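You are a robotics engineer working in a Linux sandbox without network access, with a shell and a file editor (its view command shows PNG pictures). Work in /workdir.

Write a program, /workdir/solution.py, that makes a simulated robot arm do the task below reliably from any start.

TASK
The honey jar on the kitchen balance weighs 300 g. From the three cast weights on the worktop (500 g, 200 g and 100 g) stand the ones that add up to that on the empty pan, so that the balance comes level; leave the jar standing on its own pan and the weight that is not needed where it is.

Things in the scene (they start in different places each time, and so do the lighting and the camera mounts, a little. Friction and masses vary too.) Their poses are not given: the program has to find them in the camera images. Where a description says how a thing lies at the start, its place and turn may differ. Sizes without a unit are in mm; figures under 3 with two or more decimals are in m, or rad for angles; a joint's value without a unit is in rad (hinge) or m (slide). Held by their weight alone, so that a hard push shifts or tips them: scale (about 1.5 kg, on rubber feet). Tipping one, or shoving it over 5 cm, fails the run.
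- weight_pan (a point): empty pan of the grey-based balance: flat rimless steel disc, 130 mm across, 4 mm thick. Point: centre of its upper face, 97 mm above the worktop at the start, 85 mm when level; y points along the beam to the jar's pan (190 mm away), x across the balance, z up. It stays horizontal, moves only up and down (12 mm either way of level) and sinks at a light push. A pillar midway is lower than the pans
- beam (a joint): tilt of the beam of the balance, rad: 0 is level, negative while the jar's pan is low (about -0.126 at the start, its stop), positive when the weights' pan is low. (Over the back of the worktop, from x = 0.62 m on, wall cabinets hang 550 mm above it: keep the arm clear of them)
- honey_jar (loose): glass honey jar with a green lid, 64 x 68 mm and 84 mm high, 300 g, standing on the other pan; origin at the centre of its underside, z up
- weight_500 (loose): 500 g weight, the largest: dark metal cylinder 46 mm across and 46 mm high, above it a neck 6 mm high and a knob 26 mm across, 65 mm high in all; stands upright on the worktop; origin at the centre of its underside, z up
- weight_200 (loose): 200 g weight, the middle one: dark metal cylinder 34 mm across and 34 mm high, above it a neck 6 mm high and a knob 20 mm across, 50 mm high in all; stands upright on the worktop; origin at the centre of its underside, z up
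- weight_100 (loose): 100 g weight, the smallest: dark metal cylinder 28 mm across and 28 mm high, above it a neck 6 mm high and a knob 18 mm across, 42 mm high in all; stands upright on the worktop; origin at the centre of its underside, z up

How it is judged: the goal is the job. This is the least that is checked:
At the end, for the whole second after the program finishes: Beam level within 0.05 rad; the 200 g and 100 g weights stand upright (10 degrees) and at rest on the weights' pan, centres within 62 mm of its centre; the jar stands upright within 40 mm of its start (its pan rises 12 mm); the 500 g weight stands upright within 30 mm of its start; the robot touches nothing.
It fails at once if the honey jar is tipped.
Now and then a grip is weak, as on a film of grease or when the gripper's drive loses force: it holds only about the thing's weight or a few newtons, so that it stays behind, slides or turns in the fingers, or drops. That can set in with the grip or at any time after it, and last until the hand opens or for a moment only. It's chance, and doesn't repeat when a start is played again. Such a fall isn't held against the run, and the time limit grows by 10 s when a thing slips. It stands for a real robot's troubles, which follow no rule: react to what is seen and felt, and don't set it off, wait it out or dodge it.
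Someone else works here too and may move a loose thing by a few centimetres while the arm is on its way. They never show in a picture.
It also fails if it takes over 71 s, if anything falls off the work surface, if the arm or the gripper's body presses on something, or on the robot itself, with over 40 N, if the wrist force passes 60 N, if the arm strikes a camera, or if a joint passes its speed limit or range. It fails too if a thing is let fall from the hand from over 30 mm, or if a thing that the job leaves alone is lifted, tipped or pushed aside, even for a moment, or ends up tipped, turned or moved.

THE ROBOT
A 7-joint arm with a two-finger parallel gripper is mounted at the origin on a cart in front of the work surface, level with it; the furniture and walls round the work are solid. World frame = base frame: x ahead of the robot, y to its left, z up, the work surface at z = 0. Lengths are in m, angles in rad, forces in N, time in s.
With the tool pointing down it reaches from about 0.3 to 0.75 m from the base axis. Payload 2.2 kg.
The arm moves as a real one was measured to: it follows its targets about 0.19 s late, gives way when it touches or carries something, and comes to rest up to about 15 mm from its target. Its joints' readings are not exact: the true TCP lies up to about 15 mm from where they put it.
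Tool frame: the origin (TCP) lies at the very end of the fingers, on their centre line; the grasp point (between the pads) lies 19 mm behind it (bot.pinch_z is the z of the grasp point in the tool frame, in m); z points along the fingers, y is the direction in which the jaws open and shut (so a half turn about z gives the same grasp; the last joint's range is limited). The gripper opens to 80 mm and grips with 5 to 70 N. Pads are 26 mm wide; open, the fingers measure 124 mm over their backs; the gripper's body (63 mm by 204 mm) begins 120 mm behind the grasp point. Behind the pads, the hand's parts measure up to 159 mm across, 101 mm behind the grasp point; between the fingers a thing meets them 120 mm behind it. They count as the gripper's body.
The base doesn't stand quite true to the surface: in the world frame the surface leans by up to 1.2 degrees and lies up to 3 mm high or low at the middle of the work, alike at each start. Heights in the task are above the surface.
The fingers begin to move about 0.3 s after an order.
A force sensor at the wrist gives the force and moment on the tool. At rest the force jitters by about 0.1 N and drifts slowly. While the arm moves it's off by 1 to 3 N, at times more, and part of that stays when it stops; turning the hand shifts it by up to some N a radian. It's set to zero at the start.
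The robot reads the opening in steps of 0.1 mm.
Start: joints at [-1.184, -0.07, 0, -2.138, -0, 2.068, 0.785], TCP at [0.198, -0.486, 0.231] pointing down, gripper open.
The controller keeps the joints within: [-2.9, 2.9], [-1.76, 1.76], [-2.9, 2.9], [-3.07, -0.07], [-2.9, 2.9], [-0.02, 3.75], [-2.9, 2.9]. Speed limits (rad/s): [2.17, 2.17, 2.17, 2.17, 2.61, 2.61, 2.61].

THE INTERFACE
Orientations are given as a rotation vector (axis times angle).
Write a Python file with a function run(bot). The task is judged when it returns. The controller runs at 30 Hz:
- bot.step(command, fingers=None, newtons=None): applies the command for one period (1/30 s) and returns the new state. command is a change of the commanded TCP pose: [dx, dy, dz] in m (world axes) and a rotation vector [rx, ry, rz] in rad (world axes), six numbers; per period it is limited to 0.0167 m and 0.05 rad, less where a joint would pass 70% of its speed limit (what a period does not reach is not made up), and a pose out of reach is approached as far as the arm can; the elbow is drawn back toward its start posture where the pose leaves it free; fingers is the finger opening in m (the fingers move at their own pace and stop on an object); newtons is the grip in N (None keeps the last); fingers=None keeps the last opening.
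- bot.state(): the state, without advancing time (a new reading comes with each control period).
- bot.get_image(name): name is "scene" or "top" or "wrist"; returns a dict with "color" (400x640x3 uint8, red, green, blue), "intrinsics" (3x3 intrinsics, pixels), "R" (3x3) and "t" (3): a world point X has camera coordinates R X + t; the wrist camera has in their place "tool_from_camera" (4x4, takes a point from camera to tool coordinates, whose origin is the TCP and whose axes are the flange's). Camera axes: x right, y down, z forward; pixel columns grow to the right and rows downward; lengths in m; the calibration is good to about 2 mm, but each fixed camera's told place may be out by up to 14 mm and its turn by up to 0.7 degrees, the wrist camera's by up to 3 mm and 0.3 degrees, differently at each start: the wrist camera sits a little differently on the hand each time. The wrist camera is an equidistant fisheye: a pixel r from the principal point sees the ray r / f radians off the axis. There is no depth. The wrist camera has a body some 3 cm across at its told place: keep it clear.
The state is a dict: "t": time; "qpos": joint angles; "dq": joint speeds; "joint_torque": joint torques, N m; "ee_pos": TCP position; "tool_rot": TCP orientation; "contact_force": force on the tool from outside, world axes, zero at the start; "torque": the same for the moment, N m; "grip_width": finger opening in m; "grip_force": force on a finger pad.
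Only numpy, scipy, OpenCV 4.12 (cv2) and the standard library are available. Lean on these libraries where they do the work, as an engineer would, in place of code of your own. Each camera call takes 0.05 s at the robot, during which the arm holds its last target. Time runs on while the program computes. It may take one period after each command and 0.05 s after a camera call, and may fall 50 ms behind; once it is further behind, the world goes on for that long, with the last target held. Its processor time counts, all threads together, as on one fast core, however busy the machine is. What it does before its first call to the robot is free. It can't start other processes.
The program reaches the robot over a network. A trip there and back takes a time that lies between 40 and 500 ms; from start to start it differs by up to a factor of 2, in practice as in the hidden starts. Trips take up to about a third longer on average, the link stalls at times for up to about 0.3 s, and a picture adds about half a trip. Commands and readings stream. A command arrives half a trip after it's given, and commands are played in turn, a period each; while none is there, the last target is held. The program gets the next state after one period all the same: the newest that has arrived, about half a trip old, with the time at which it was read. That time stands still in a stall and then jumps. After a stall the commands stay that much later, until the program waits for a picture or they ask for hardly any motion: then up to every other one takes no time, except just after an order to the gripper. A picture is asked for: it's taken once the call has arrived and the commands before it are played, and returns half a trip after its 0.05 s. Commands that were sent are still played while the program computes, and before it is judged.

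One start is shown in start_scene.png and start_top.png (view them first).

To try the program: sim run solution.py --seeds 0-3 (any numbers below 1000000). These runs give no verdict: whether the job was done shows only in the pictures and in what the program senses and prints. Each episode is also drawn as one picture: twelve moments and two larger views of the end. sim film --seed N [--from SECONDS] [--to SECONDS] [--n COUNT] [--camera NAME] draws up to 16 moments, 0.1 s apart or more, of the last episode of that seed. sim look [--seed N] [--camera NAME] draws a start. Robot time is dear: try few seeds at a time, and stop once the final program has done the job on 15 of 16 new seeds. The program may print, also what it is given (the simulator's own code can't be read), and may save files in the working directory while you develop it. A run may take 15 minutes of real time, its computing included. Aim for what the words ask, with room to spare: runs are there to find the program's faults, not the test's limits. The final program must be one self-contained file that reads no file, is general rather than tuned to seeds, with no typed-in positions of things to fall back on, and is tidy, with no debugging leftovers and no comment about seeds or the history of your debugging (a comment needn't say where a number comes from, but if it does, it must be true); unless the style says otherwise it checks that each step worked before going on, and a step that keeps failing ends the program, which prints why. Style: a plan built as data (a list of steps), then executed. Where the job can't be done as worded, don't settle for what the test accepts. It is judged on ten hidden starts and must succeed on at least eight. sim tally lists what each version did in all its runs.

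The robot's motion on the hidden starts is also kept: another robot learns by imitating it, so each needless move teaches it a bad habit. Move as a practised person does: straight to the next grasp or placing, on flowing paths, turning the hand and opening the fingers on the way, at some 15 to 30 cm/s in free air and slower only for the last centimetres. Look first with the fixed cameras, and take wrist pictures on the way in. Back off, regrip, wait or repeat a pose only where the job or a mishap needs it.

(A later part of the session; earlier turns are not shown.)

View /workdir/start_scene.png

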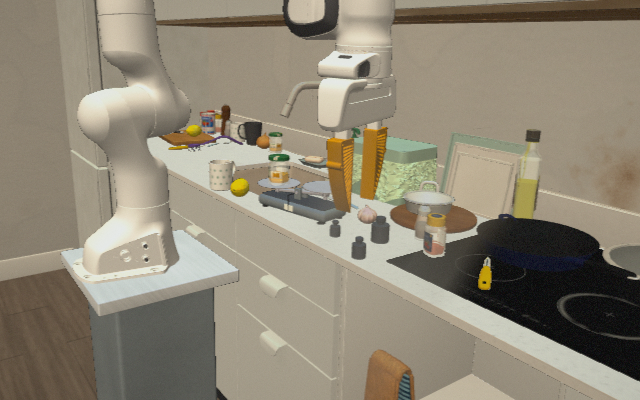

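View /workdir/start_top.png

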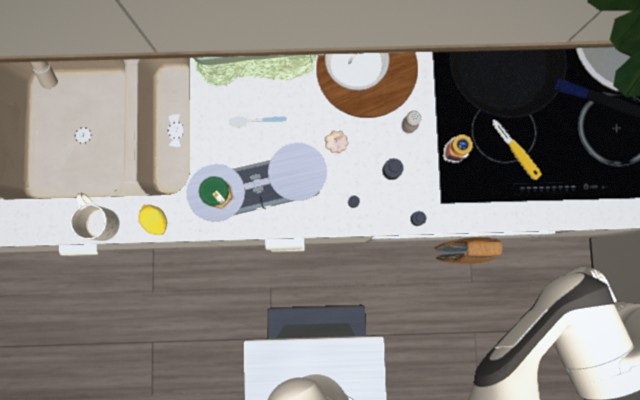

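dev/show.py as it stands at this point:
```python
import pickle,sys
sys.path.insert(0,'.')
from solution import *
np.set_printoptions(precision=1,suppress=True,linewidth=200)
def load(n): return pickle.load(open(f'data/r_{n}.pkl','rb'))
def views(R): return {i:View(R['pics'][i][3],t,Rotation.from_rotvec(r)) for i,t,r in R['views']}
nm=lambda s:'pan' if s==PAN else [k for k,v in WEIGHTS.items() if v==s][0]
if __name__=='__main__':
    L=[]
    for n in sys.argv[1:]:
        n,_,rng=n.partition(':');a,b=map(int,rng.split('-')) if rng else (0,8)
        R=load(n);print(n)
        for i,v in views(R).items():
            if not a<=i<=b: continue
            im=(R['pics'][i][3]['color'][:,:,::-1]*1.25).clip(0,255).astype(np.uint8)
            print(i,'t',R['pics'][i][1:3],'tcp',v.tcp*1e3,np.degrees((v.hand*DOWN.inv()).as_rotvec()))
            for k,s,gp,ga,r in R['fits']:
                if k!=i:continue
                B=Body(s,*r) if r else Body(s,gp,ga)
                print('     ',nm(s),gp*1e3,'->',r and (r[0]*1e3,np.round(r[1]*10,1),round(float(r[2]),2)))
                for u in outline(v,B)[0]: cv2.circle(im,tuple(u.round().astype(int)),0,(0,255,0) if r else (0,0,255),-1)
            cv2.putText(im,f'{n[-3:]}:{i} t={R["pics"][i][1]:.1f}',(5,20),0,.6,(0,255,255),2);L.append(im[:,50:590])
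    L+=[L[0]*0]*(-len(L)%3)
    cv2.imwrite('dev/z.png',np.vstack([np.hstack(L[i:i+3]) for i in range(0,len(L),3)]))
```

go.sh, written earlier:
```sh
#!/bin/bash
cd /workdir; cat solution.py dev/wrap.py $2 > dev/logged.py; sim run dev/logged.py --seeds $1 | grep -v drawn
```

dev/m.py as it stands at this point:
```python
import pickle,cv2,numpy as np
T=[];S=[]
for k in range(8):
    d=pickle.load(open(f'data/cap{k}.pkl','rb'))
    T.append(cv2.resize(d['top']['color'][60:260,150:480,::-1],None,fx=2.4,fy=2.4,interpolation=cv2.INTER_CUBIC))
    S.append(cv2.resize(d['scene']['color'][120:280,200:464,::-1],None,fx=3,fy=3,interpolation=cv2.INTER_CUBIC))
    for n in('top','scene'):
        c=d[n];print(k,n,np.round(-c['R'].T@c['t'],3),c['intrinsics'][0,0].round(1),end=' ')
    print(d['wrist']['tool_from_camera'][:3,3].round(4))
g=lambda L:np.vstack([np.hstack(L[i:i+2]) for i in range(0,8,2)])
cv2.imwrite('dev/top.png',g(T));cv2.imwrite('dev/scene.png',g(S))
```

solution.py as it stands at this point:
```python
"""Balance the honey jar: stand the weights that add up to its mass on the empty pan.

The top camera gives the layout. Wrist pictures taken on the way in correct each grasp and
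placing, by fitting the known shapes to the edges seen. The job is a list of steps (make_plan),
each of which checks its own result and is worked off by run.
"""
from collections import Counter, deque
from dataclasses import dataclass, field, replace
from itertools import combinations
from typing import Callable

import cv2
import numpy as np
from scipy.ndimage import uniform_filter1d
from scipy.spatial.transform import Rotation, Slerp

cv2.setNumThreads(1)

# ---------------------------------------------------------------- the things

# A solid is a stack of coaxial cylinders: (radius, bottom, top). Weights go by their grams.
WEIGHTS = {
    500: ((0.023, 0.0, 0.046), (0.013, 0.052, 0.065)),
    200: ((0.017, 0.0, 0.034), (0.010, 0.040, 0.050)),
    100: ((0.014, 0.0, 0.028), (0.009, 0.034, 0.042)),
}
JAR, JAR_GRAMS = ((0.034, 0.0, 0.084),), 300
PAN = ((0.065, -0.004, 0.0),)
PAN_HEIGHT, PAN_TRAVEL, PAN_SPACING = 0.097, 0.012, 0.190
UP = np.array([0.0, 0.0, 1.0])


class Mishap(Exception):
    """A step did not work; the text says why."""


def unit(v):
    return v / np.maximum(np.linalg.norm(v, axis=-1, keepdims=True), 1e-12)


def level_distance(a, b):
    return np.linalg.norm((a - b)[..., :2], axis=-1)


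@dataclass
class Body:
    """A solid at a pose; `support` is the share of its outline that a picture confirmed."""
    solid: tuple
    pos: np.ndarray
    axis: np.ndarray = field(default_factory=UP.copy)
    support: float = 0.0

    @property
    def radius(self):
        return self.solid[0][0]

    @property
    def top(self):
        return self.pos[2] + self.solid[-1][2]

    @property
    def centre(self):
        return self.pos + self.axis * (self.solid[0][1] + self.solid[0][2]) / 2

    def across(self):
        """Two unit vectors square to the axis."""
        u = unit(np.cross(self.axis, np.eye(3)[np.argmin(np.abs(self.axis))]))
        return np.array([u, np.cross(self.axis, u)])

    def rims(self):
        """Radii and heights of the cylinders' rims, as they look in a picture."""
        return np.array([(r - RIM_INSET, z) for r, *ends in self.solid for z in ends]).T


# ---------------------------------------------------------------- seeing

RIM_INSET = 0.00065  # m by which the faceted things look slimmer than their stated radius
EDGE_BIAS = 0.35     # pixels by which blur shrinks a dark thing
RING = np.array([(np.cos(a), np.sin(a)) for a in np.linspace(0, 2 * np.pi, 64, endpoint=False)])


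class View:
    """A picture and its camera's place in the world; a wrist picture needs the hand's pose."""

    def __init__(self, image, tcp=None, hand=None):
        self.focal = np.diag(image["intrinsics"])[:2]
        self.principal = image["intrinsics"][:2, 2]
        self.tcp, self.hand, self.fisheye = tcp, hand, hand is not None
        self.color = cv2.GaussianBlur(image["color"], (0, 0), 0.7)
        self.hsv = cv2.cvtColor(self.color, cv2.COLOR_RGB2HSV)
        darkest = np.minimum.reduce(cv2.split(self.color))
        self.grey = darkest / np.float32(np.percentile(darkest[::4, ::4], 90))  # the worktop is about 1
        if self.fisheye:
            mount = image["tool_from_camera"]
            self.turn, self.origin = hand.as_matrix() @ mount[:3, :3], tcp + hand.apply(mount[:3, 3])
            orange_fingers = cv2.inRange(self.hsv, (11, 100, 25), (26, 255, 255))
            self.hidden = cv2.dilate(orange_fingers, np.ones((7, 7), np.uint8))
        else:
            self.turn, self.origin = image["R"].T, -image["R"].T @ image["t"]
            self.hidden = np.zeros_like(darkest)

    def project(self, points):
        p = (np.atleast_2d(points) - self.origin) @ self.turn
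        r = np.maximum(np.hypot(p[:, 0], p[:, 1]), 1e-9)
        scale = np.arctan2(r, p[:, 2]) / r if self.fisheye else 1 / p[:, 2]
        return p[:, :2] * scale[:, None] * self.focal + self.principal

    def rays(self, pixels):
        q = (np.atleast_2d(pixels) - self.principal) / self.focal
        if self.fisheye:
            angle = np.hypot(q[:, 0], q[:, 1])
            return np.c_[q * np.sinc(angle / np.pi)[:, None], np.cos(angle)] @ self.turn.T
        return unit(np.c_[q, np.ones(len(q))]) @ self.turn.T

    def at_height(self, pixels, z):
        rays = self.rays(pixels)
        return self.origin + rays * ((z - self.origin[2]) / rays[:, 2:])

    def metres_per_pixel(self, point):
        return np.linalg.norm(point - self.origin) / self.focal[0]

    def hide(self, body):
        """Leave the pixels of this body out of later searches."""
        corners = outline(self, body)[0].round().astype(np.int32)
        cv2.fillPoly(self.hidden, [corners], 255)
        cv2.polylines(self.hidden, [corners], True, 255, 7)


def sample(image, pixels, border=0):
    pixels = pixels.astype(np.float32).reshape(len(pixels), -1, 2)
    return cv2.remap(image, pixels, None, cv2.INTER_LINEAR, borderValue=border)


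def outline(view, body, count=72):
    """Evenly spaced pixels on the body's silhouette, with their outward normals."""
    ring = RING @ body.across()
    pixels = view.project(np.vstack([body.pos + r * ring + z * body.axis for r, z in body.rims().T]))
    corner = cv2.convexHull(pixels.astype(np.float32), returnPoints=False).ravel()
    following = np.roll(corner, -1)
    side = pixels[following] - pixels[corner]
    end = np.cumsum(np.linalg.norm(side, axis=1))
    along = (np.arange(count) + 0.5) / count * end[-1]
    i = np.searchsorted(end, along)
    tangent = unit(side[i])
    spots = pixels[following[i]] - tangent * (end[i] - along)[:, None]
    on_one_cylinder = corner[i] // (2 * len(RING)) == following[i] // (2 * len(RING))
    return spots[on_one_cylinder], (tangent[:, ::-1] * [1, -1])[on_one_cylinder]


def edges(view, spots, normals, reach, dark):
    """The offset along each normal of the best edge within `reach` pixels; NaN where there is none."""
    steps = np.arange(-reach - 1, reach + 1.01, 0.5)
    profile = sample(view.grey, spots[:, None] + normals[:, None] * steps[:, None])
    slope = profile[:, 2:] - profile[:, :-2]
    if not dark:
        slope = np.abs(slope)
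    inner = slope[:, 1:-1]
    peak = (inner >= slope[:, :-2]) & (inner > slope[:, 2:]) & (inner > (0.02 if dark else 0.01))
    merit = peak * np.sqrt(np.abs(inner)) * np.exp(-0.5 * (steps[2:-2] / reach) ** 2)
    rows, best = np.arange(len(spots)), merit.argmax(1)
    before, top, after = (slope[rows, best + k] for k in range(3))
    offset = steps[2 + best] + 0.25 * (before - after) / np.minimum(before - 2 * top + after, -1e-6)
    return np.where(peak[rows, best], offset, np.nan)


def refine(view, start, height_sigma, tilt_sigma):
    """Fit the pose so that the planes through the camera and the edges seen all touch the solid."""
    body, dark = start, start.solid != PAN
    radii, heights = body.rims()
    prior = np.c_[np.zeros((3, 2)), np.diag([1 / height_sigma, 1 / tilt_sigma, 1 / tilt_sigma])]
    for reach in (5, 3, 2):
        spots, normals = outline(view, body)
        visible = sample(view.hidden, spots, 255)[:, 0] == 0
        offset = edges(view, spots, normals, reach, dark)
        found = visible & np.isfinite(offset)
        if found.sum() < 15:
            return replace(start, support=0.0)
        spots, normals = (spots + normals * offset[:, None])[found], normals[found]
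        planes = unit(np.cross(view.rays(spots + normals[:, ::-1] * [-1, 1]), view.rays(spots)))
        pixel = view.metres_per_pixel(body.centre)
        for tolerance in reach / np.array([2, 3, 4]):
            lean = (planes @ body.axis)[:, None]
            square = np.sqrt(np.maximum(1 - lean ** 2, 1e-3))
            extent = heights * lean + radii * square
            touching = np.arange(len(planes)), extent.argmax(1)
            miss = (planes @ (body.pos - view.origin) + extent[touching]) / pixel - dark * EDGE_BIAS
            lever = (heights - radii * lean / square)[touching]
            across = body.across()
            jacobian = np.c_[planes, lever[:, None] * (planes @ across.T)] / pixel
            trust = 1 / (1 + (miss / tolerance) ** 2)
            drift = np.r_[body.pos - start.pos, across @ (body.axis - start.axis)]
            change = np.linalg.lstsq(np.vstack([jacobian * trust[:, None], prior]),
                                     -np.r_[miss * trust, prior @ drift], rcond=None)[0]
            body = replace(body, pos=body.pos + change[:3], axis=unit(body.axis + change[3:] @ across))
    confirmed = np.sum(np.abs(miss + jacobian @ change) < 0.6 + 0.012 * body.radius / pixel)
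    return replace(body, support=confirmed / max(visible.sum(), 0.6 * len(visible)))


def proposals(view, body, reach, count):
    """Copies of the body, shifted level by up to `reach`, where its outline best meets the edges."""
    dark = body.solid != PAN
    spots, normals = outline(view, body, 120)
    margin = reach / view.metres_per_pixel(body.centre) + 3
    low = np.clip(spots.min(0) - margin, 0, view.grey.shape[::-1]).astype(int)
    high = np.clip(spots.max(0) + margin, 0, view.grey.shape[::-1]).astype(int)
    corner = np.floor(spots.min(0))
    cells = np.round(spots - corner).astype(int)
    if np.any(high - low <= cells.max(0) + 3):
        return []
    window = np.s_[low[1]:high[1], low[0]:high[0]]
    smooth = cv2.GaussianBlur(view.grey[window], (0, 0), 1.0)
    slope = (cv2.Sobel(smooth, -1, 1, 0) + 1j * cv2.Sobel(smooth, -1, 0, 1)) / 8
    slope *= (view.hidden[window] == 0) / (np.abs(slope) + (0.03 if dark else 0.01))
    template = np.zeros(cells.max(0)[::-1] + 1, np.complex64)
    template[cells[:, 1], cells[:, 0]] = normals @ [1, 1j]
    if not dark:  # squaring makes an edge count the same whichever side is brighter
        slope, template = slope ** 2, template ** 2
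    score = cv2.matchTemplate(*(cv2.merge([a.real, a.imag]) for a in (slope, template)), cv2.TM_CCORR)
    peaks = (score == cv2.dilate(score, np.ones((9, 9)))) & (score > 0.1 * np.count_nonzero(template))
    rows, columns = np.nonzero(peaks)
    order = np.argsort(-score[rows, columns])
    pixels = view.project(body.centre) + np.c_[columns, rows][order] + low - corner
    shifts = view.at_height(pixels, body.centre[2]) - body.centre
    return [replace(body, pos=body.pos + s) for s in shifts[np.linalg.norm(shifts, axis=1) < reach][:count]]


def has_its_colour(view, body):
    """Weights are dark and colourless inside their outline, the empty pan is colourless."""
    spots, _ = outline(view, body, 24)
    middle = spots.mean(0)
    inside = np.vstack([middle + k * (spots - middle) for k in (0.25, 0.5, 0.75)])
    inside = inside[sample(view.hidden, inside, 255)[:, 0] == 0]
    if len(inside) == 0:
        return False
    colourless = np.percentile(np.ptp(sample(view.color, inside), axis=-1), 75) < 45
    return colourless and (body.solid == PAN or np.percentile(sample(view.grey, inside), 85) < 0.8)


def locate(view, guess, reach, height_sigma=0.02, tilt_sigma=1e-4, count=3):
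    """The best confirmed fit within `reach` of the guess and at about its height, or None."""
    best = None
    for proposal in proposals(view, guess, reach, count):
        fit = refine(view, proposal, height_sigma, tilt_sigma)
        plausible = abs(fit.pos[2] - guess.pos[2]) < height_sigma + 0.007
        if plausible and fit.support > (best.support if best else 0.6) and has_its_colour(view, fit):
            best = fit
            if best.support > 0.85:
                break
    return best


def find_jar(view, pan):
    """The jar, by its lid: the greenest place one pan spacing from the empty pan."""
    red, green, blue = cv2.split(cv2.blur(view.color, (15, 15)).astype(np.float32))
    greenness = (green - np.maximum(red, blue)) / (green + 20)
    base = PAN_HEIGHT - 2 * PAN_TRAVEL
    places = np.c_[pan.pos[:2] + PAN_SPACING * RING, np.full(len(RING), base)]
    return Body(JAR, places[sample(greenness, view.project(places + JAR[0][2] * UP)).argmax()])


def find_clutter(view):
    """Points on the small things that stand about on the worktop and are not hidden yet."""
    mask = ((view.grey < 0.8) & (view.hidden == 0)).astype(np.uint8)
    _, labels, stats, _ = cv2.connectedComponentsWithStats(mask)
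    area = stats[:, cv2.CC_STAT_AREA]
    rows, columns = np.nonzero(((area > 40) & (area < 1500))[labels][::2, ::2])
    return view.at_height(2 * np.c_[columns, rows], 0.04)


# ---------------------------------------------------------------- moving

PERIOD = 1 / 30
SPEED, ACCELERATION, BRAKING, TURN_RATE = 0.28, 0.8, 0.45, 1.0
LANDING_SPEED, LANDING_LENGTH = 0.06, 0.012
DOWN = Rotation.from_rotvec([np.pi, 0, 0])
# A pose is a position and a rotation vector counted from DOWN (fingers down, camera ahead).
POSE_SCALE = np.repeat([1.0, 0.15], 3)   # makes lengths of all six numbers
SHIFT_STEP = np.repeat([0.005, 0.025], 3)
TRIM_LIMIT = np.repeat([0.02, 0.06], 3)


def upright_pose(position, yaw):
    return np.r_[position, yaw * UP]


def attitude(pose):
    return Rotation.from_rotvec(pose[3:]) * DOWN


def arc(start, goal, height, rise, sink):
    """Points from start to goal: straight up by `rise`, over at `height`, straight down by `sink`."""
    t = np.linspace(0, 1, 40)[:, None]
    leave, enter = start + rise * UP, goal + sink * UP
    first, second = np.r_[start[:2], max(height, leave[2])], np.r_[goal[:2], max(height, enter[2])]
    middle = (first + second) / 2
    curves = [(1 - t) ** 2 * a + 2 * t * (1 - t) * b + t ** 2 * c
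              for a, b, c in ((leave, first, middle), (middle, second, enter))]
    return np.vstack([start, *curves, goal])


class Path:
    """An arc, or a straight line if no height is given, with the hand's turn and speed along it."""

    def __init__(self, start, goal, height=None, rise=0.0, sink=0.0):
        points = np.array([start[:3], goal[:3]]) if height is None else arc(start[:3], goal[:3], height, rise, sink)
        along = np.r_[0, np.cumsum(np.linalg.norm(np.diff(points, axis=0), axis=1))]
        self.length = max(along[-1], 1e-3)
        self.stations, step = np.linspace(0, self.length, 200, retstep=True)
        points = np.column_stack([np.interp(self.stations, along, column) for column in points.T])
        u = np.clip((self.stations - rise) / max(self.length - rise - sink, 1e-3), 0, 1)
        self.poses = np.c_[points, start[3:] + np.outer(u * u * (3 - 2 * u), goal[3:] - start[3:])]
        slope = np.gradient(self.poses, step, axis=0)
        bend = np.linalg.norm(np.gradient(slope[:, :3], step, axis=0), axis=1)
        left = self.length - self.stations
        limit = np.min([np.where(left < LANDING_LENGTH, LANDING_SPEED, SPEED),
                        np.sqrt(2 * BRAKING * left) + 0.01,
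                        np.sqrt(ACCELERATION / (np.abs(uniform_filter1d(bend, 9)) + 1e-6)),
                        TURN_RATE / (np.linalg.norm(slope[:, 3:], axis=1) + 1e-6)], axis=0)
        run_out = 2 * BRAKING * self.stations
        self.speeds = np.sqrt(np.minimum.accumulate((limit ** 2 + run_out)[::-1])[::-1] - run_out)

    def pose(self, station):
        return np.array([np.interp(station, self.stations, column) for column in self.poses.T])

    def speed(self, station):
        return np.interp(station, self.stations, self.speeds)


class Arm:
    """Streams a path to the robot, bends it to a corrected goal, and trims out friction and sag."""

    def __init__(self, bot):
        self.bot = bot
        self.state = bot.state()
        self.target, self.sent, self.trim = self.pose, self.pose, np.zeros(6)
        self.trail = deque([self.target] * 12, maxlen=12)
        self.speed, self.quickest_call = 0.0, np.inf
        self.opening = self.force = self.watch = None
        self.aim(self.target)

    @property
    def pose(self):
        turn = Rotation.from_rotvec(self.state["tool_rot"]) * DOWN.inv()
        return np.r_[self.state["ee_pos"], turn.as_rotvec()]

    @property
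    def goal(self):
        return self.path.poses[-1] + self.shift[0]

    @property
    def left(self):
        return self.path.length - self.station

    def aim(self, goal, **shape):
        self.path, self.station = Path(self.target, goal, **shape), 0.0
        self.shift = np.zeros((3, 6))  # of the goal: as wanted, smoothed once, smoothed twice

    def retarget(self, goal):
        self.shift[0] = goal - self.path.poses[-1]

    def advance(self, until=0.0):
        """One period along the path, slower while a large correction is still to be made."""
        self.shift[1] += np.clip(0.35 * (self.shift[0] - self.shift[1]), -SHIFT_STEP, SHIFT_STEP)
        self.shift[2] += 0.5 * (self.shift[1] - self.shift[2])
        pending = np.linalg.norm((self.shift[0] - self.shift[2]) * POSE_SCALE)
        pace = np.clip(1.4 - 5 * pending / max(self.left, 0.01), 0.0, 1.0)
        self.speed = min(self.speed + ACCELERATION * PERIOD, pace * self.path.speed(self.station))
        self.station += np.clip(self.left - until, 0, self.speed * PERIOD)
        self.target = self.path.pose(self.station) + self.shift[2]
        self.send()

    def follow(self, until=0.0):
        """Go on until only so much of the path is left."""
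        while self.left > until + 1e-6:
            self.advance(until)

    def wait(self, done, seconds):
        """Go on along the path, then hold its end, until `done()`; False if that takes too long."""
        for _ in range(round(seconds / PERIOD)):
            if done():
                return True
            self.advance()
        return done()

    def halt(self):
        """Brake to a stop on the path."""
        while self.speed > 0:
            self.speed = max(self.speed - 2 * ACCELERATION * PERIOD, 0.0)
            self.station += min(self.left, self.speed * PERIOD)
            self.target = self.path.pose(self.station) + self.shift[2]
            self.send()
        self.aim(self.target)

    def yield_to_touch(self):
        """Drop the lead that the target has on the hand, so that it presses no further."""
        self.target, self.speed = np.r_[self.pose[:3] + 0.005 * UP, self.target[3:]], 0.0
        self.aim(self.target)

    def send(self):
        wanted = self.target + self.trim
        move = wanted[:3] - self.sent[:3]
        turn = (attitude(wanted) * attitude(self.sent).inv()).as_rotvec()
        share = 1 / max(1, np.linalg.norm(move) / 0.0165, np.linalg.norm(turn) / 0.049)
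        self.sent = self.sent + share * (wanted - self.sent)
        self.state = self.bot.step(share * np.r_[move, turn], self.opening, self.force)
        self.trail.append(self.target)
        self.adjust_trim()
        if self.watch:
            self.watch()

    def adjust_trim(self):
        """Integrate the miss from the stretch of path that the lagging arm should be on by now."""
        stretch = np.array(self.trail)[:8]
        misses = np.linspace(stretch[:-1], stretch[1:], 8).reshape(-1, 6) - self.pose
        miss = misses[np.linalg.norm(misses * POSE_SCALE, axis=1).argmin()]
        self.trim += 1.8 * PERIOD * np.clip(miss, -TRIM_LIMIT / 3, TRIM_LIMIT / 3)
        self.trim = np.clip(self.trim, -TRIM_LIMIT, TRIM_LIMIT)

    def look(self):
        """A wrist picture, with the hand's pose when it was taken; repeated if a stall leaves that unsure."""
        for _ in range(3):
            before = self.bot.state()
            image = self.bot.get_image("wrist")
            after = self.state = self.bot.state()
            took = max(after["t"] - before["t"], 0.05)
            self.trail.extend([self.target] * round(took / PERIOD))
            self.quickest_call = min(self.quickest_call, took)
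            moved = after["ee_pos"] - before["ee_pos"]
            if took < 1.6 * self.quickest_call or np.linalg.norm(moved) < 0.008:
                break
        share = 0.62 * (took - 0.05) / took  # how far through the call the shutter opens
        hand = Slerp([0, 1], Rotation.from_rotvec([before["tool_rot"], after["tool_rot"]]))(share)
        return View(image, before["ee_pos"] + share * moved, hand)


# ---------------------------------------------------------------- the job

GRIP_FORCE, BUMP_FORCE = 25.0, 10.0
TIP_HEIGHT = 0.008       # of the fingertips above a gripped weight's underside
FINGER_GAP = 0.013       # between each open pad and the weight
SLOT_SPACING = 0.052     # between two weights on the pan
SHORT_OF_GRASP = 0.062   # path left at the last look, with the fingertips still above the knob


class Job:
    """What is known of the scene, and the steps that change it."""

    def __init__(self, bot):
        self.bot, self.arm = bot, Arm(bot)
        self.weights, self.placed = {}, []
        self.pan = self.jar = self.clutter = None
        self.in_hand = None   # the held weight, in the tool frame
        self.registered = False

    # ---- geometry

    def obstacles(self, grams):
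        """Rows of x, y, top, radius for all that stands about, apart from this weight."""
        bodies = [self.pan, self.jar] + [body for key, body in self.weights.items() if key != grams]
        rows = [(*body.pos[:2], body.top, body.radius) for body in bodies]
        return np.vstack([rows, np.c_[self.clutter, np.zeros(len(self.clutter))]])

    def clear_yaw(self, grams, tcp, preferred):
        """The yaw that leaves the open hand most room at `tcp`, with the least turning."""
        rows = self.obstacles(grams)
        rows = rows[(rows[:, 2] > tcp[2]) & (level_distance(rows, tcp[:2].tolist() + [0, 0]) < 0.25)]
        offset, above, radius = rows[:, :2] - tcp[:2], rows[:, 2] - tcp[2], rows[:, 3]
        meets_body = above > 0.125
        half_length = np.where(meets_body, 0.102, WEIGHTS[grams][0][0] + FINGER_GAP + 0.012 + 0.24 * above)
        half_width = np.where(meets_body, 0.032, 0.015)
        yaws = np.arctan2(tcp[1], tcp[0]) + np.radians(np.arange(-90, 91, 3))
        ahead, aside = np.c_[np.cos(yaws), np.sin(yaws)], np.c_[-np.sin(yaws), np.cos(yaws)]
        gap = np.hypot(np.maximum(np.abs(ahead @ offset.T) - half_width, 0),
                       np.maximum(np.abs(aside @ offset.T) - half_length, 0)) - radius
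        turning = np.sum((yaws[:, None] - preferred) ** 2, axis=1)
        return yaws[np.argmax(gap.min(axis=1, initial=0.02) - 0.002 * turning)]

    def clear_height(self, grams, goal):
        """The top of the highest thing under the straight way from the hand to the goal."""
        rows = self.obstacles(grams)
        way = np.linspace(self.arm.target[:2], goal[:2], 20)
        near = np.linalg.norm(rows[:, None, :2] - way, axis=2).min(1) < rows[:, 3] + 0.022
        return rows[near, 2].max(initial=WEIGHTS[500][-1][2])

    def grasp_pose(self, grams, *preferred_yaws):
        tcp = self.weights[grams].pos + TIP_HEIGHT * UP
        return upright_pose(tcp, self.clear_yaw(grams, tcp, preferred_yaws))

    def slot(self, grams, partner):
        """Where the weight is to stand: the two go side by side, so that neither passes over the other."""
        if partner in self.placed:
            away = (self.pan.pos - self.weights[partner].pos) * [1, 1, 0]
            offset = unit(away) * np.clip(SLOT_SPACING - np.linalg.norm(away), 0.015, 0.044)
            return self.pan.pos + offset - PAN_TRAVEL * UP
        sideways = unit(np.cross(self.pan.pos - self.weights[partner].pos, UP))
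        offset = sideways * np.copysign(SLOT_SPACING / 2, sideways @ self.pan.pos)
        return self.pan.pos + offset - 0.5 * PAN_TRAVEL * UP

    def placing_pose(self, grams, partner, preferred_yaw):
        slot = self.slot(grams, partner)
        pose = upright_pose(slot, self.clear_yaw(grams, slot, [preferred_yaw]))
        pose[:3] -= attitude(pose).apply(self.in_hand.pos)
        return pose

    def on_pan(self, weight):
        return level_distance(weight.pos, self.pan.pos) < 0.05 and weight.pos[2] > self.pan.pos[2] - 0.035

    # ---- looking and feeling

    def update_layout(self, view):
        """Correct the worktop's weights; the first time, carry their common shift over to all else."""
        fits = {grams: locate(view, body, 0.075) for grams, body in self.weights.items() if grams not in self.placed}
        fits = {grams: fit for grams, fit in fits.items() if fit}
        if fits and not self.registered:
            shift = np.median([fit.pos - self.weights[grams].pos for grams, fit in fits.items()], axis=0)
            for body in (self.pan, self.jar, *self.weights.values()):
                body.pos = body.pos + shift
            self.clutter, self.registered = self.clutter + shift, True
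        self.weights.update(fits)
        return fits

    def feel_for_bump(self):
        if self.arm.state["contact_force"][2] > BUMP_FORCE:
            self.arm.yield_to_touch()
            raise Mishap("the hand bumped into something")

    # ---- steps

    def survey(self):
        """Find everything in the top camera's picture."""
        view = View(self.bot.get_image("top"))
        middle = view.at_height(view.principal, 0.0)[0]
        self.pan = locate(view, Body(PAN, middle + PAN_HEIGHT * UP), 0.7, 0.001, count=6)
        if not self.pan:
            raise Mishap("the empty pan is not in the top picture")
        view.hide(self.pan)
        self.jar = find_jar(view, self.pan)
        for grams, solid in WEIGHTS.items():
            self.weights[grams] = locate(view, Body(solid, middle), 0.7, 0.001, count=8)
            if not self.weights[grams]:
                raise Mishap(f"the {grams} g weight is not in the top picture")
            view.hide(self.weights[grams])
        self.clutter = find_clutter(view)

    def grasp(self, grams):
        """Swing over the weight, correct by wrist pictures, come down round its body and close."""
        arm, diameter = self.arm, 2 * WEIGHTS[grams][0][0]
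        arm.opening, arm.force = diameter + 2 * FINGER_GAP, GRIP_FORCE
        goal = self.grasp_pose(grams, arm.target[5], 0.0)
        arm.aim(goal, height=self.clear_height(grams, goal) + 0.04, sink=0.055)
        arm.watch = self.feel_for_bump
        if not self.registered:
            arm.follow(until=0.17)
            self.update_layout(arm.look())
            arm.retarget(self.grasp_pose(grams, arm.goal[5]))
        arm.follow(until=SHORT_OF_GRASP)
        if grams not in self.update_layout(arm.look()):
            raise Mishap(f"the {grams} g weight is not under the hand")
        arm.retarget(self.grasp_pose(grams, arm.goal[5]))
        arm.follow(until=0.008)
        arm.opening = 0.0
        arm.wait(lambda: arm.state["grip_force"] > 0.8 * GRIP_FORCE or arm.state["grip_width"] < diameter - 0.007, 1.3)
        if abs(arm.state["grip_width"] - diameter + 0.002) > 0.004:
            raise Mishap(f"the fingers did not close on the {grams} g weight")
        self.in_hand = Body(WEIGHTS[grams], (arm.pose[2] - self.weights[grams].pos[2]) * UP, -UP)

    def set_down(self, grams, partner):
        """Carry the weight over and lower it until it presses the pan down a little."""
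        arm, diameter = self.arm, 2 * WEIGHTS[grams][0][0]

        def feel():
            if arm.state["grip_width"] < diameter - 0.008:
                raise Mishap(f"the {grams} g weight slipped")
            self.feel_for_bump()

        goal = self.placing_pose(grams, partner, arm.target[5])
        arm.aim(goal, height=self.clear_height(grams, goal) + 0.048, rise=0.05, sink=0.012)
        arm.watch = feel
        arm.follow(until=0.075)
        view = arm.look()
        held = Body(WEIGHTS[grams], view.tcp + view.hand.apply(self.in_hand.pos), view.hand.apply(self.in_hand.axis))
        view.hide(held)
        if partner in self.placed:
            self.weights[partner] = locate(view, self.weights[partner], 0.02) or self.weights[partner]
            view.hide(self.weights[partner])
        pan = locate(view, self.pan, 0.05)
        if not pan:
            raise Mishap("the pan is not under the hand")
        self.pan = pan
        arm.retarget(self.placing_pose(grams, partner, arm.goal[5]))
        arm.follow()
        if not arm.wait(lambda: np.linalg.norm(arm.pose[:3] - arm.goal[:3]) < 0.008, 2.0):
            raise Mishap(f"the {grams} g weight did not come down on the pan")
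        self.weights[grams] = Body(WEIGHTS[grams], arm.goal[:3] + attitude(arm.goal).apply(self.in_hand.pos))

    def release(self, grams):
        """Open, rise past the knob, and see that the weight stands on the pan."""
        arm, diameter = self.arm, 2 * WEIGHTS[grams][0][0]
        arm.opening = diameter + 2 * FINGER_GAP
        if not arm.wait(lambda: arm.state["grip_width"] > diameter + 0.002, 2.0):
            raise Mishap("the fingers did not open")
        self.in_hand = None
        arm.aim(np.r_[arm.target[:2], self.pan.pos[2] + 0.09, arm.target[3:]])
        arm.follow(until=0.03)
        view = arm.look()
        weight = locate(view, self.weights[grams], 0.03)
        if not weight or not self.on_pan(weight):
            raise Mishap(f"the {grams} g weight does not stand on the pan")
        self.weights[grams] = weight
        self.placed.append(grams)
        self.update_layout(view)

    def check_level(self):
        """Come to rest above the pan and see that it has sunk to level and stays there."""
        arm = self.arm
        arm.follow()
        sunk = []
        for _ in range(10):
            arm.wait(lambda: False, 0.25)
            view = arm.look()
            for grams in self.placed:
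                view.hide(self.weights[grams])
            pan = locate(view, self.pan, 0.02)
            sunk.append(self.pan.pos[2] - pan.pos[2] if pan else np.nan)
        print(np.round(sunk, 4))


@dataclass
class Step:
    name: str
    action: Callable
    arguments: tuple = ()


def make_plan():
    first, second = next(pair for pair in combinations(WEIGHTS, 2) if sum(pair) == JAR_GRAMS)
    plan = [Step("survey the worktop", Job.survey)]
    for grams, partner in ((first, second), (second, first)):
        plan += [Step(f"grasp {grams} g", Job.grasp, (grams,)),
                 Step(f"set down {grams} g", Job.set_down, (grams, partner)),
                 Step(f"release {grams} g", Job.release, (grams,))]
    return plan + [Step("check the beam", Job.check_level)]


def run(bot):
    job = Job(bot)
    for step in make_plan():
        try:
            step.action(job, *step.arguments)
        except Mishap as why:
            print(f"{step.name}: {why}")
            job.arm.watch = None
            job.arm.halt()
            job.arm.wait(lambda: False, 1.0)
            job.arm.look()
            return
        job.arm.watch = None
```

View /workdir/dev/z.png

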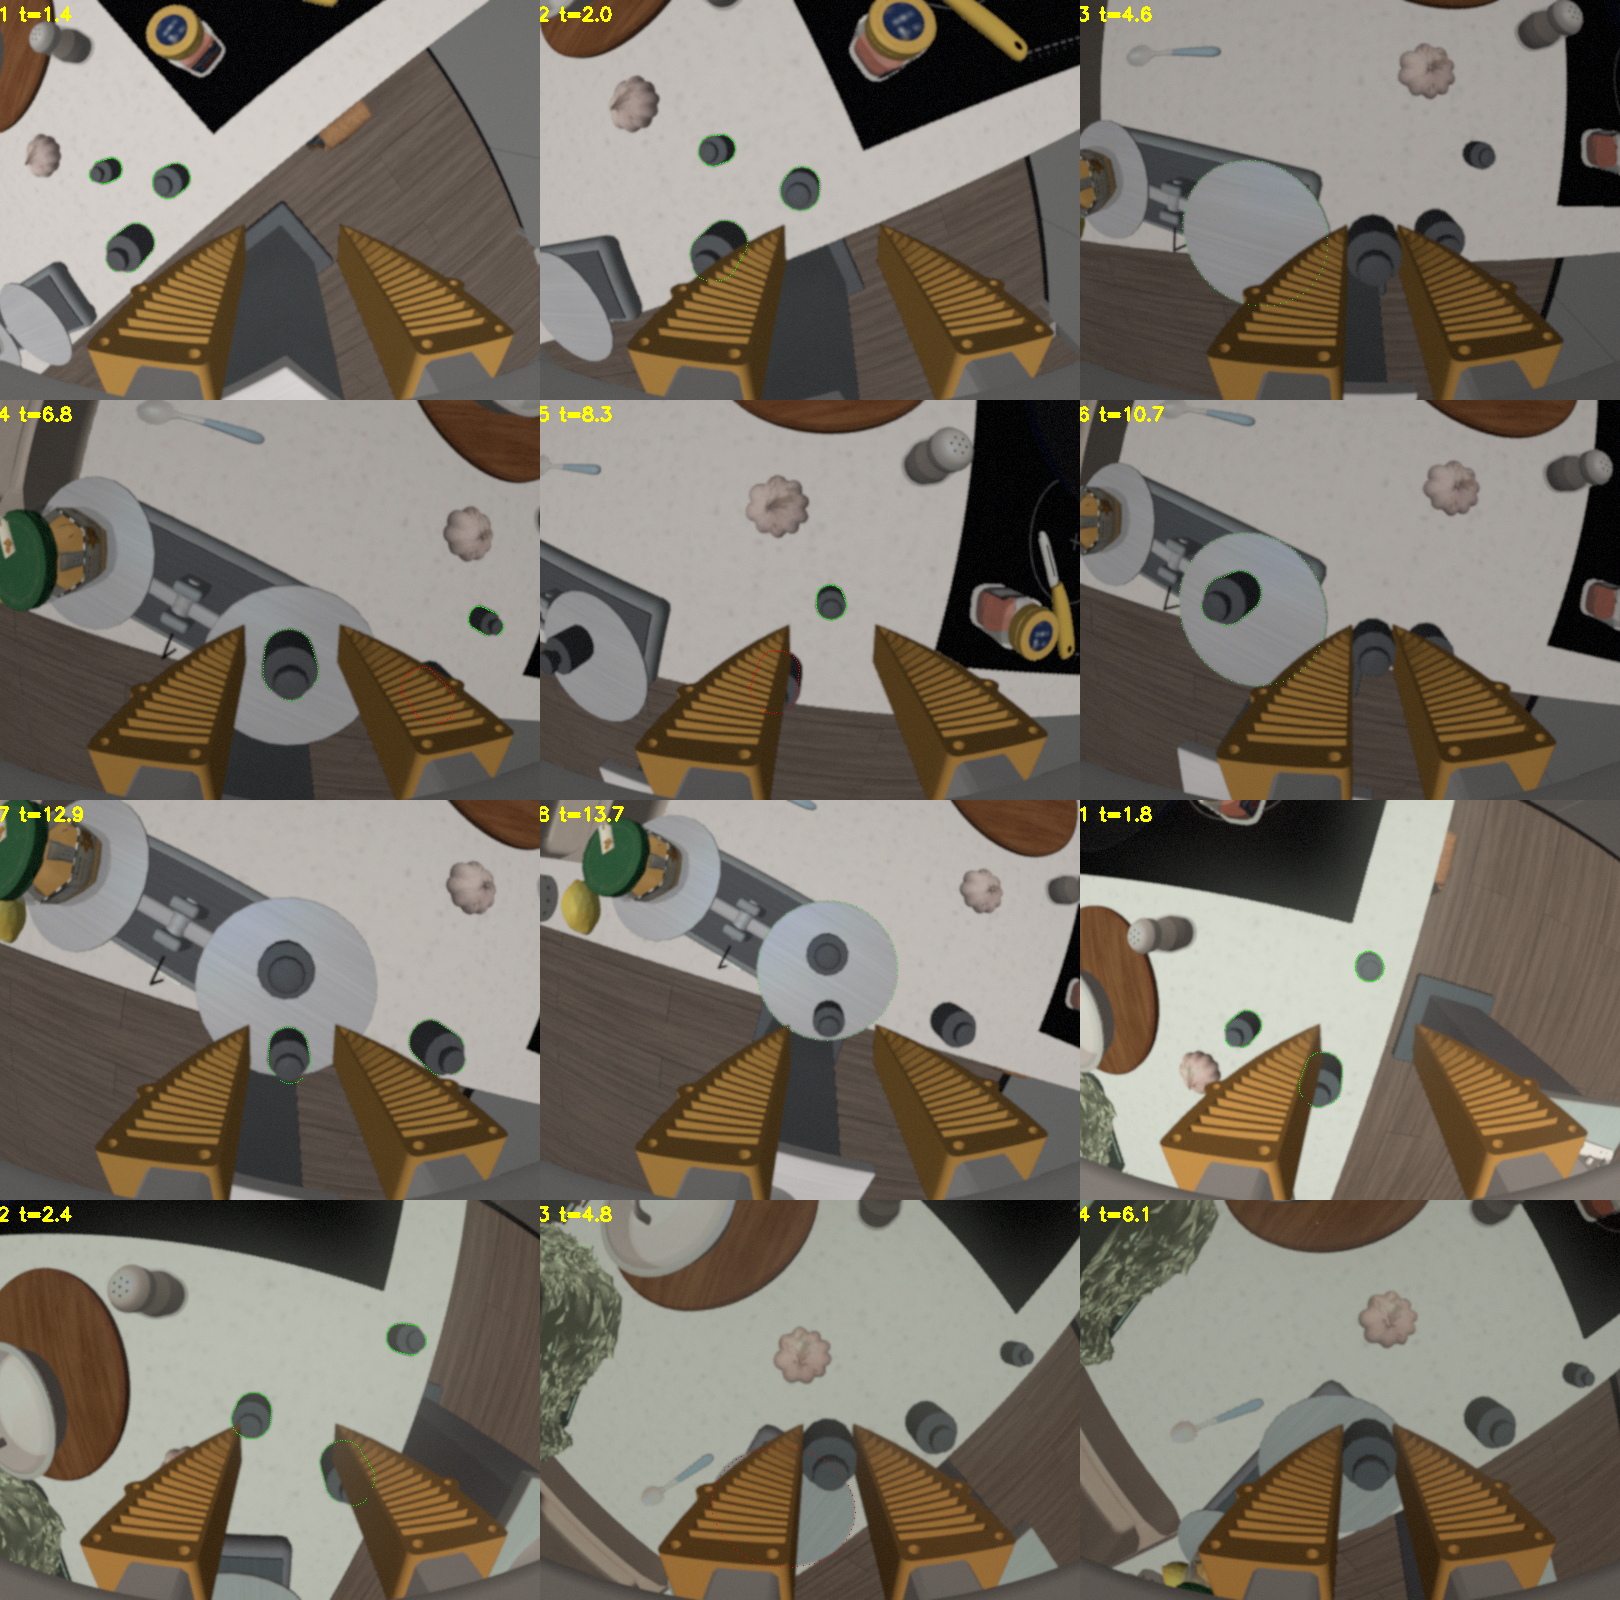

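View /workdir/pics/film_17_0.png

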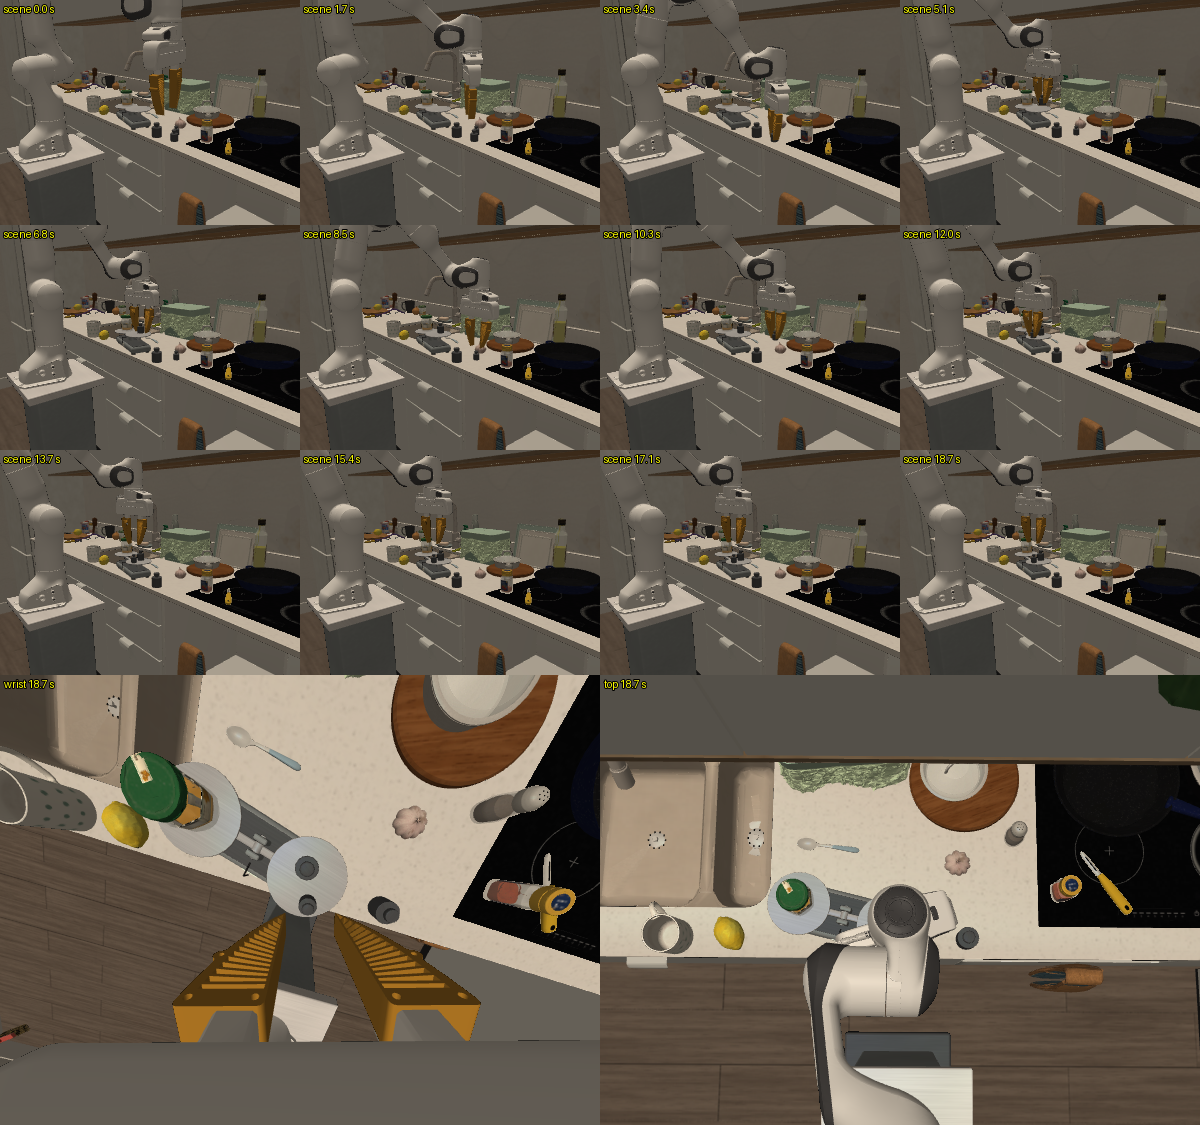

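```bash
cd /workdir; cat > dev/fr.py <<'E'
import sys,glob;sys.path.insert(0,'dev')
from show import *
DH=[(0,.333,0),(0,0,-1),(0,.316,1),(.0825,0,1),(-.0825,.384,-1),(0,0,1),(.088,0,1)]
def jac(q,tcp):
    T=np.eye(4);A=[];O=[]
    for (a,d,al),t in zip(DH,q):
        M=np.eye(4);R=Rotation.from_rotvec([al*np.pi/2,0,0]).as_matrix();M[:3,:3]=R@Rotation.from_rotvec([0,0,t]).as_matrix();M[:3,3]=[a,0,0]+R@[0,0,d]
        T=T@M;A.append(T[:3,2]);O.append(T[:3,3])
    A=np.array(A);O=np.array(O);return np.vstack([np.cross(A,tcp-O).T,A.T]),T
np.set_printoptions(precision=3)
for n in sys.argv[1:]:
    L=load(n)['log'];E=[];V=[];X=[];Y=[]
    ts=np.array([l[3]['t'] for l in L])
    for i,(tg,tr,op,s) in enumerate(L):
        if i<8 or ts[i]-ts[i-7]>.25: continue
        J,T=jac(s['qpos'],s['ee_pos']);w=tg+tr
        e=np.r_[w[:3]-s['ee_pos'],(attitude(w)*Rotation.from_rotvec(s['tool_rot']).inv()).as_rotvec()]
        E.append(np.linalg.pinv(J)@e);V.append(s['dq']);X.append(np.linalg.pinv(J)@((w-L[i-4][0]-L[i-4][1])*30/4));Y.append(np.linalg.pinv(J)@((L[i-4][0]+L[i-4][1]-L[i-8][0]-L[i-8][1])*30/4))
    print(n,np.linalg.inv(T)@np.r_[s['ee_pos'],1])
    E,V,X,Y=map(np.array,(E,V,X,Y))
    for j in range(7):
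        m=np.abs(V[:,j])>.02
        A=np.c_[X[m,j],Y[m,j],np.sign(V[m,j]),np.ones(m.sum())];c=np.linalg.lstsq(A,E[m,j],rcond=None)[0]
        print('  ',j+1,m.sum(),'lag',c[:2],'fric,off deg',np.degrees(c[2:]),'rms',np.degrees(np.std(A@c-E[m,j])).round(2))
E
python3 dev/fr.py 19854694 19859643 19856574
```

```text
19854694 [-0.    -0.     0.312  1.   ]
   1 262 lag [0.119 0.102] fric,off deg [ 0.353 -0.128] rms 0.25
   2 239 lag [0.113 0.163] fric,off deg [ 0.79  -0.496] rms 0.63
   3 263 lag [0.137 0.079] fric,off deg [0.203 0.105] rms 0.32
   4 222 lag [0.133 0.173] fric,off deg [0.431 0.022] rms 0.58
   5 103 lag [0.06  0.175] fric,off deg [1.153 0.061] rms 0.24
   6 235 lag [0.113 0.114] fric,off deg [ 1.146 -0.064] rms 0.43
   7 158 lag [0.132 0.083] fric,off deg [ 1.335 -0.139] rms 0.46
19859643 [-0.    -0.     0.312  1.   ]
   1 266 lag [0.13  0.139] fric,off deg [ 0.233 -0.107] rms 0.22
   2 235 lag [0.053 0.261] fric,off deg [ 0.608 -0.537] rms 0.71
   3 270 lag [0.114 0.147] fric,off deg [0.208 0.085] rms 0.25
   4 214 lag [0.116 0.221] fric,off deg [ 0.444 -0.122] rms 0.78
   5 142 lag [0.001 0.228] fric,off deg [1.311 0.18 ] rms 0.33
   6 244 lag [0.11  0.153] fric,off deg [ 1.288 -0.08 ] rms 0.5
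   7 185 lag [0.121 0.154] fric,off deg [ 1.102 -0.387] rms 0.62
19856574 [-0.    -0.     0.312  1.   ]
   1 278 lag [0.154 0.083] fric,off deg [ 0.329 -0.165] rms 0.2
   2 236 lag [0.086 0.207] fric,off deg [ 0.575 -0.522] rms 0.67
   3 268 lag [0.141 0.081] fric,off deg [0.249 0.135] rms 0.24
   4 251 lag [0.092 0.21 ] fric,off deg [ 0.542 -0.133] rms 0.73
   5 145 lag [0.056 0.162] fric,off deg [1.225 0.122] rms 0.3
   6 233 lag [0.115 0.121] fric,off deg [ 1.244 -0.092] rms 0.48
   7 180 lag [0.128 0.122] fric,off deg [ 0.901 -0.321] rms 0.5
```

```bash
cd /workdir; cat > dev/t6.py <<'E'
import pickle,sys
sys.path.insert(0,'.')
import solution
from solution import *
for k in range(8):
    d=pickle.load(open(f'data/cap{k}.pkl','rb'))
    class B:
        state=lambda s:d['s']
        get_image=lambda s,n:d[n]
    j=Job(B());j.survey();v=View(d['top'])
    print([round(float((1-(v.origin[2]-b.pos[2])/(v.origin[2]-refine(v,b,10,1e-4).pos[2]))*100),1) for b in (j.pan,*j.weights.values())])
E
python3 dev/t6.py
python3 - <<'E'
s=open('/workdir/solution.py').read()
s=s.replace('''TRIM_LIMIT = np.repeat([0.02, 0.06], 3)
''','''TRIM_LIMIT = np.repeat([0.02, 0.06], 3)
# Per joint: its offset along x, its offset along its own axis, and its twist about x.
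LINKS = ((0, 0.333, 0), (0, 0, -90), (0, 0.316, 90), (0.0825, 0, 90), (-0.0825, 0.384, -90), (0, 0, 90), (0.088, 0, 90))
JOINT_DRAG = np.radians([0.25, 0.45, 0.2, 0.4, 1.0, 1.05, 0.9])  # how far friction holds a moving joint back
''')
s=s.replace('''def arc(start''','''def jacobian(state):
    """The tool's velocity and rate of turn for each joint's speed."""
    turns = Rotation.from_euler("XZ", np.c_[np.radians(np.array(LINKS)[:, 2]), state["qpos"]]).as_matrix()
    frame, origin, columns = np.eye(3), np.zeros(3), []
    for (along_x, along_axis, _), turn in zip(LINKS, turns):
        origin = origin + frame @ ([along_x, 0, 0] + along_axis * turn[:, 2])
        frame = frame @ turn
        columns.append(np.r_[np.cross(frame[:, 2], state["ee_pos"] - origin), frame[:, 2]])
    return np.array(columns).T


def twist(start, end):
    """The change from one pose to another, in world axes."""
    return np.r_[end[:3] - start[:3], (attitude(end) * attitude(start).inv()).as_rotvec()]


def displaced(pose, change):
    return np.r_[pose[:3] + change[:3], (Rotation.from_rotvec(change[3:]) * Rotation.from_rotvec(pose[3:])).as_rotvec()]


def arc(start''')
a=s.index("        wanted = self.target + self.trim");b=s.index("        self.trail.append(self.target)")
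s=s[:a]+'''        matrix = jacobian(self.state)
        joint_steps = np.linalg.pinv(matrix) @ twist(self.trail[-1], self.target)
        self.drag = np.clip(self.drag + 2 * joint_steps, -JOINT_DRAG, JOINT_DRAG)
        command = twist(self.sent, displaced(self.target + self.trim, matrix @ self.drag))
        command /= max(1, np.linalg.norm(command[:3]) / 0.0165, np.linalg.norm(command[3:]) / 0.049)
        self.sent = displaced(self.sent, command)
        self.state = self.bot.step(command, self.opening, self.force)
'''+s[b:]
s=s.replace("        self.trail = deque(","        self.drag = np.zeros(len(LINKS))\n        self.trail = deque(")
s=s.replace("0.28, 0.8, 0.45, 1.0","0.26, 0.8, 0.45, 1.2")
s=s.replace("initial=0.02) - 0.002","initial=0.017) - 0.004")
s=s.replace("self.grasp_pose(grams, arm.target[5], 0.0)","self.grasp_pose(grams, 0.0)")
s=s.replace("arm.follow(until=0.075)","arm.follow(until=0.055)")
s=s.replace("0.6 * len(visible)","(0.6 if dark else 0.35) * len(visible)")
s=s.replace('''        pan = locate(view, self.pan, 0.05)
        if not pan:
            raise Mishap("the pan is not under the hand")
        self.pan = pan
''','''        self.pan = locate(view, self.pan, 0.03) or self.pan
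''')
s=s.replace("        self.placed.append(grams)\n        self.update_layout(view)\n","        self.placed.append(grams)\n")
s=s.replace("range(10):\n            arm.wait","range(3):\n            arm.wait")
open('/workdir/solution.py','w').write(s)
E
cat > dev/lid.py <<'E'

_survey, _check = Job.survey, Job.check_level
def _lid(job, im):
    v = View(im); c = v.project(job.jar.pos + .08 * UP)[0].astype(int)
    r, g, b = cv2.split(v.color[c[1]-22:c[1]+14, c[0]-25:c[0]+25].astype(np.float32))
    return np.clip((g - np.maximum(r, b)) / (g + 20) - .05, 0, 1), v.metres_per_pixel(job.jar.pos) / .975
def _sv(job):
    _survey(job); job._l0 = _lid(job, job.bot.b.get_image('scene'))
def _ck(job):
    _check(job); out = []
    for i in range(3):
        l1, m = _lid(job, job.bot.b.get_image('scene'))
        big = lambda a: cv2.resize(a, None, fx=8, fy=8, interpolation=cv2.INTER_CUBIC)
        a = job._l0[0]; y, x = np.unravel_index(cv2.blur(a, (17, 5))[12:].argmax(), a[12:].shape); y += 12
        x0 = max(x - 13, 0); t = big(a)[(y - 5) * 8:(y + 5) * 8, x0 * 8:(x + 13) * 8]
        loc = cv2.minMaxLoc(cv2.matchTemplate(big(l1), t, cv2.TM_CCOEFF_NORMED))
        out.append((round((y - 5 - loc[3][1] / 8) * m * 1e3, 1), round(loc[1], 2)))
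        job.arm.wait(lambda: False, .4)
    print('true lid rise mm', *[(float(a), b) for a, b in out])
Job.survey, Job.check_level = _sv, _ck
E
dev/go.sh 0-2 dev/lid.py
```

```text
[-0.1, -1.2, -2.5, -2.4]
[0.7, -1.8, -0.8, -1.6]
[-2.4, -2.8, -2.6, -3.9]
[-1.2, -1.6, -2.7, -1.3]
[0.2, -0.5, -0.6, -1.9]
[0.3, -0.2, -0.5, -2.3]
[-1.0, -2.9, -2.7, -2.8]
[-0.3, -1.2, -0.9, -0.5]
seed 0: ran (17.24 s, 0.12 s of it while the program computed)
  peaks (forces smoothed over 0.04 s; joint_speed as a share of its limit): {'wrist_N': 3.72, 'joint_speed': 0.29}
  printed:
    [0.0089 0.0089 0.0087]
    true lid rise mm (12.4, 0.73) (12.4, 0.71) (12.4, 0.7)
    log 20011298
seed 1: ran (17.8 s, 0.09 s of it while the program computed)
  peaks (forces smoothed over 0.04 s; joint_speed as a share of its limit): {'wrist_N': 3.61, 'joint_speed': 0.4}
  printed:
    [0.0107 0.0105 0.0107]
    true lid rise mm (12.3, 0.99) (-25.7, 1.0) (-22.3, 1.0)
    log 20013630
seed 2: ran (18.16 s, 0.12 s of it while the program computed)
  peaks (forces smoothed over 0.04 s; joint_speed as a share of its limit): {'wrist_N': 3.72, 'joint_speed': 0.43}; upsets: ['weight_200 was moved 19 mm at 2.1 s']
  printed:
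    [0.0083 0.0075 0.0077]
    true lid rise mm (-17.0, 1.0) (18.6, 0.99) (-17.0, 1.0)
    log 20014792
3 run
```

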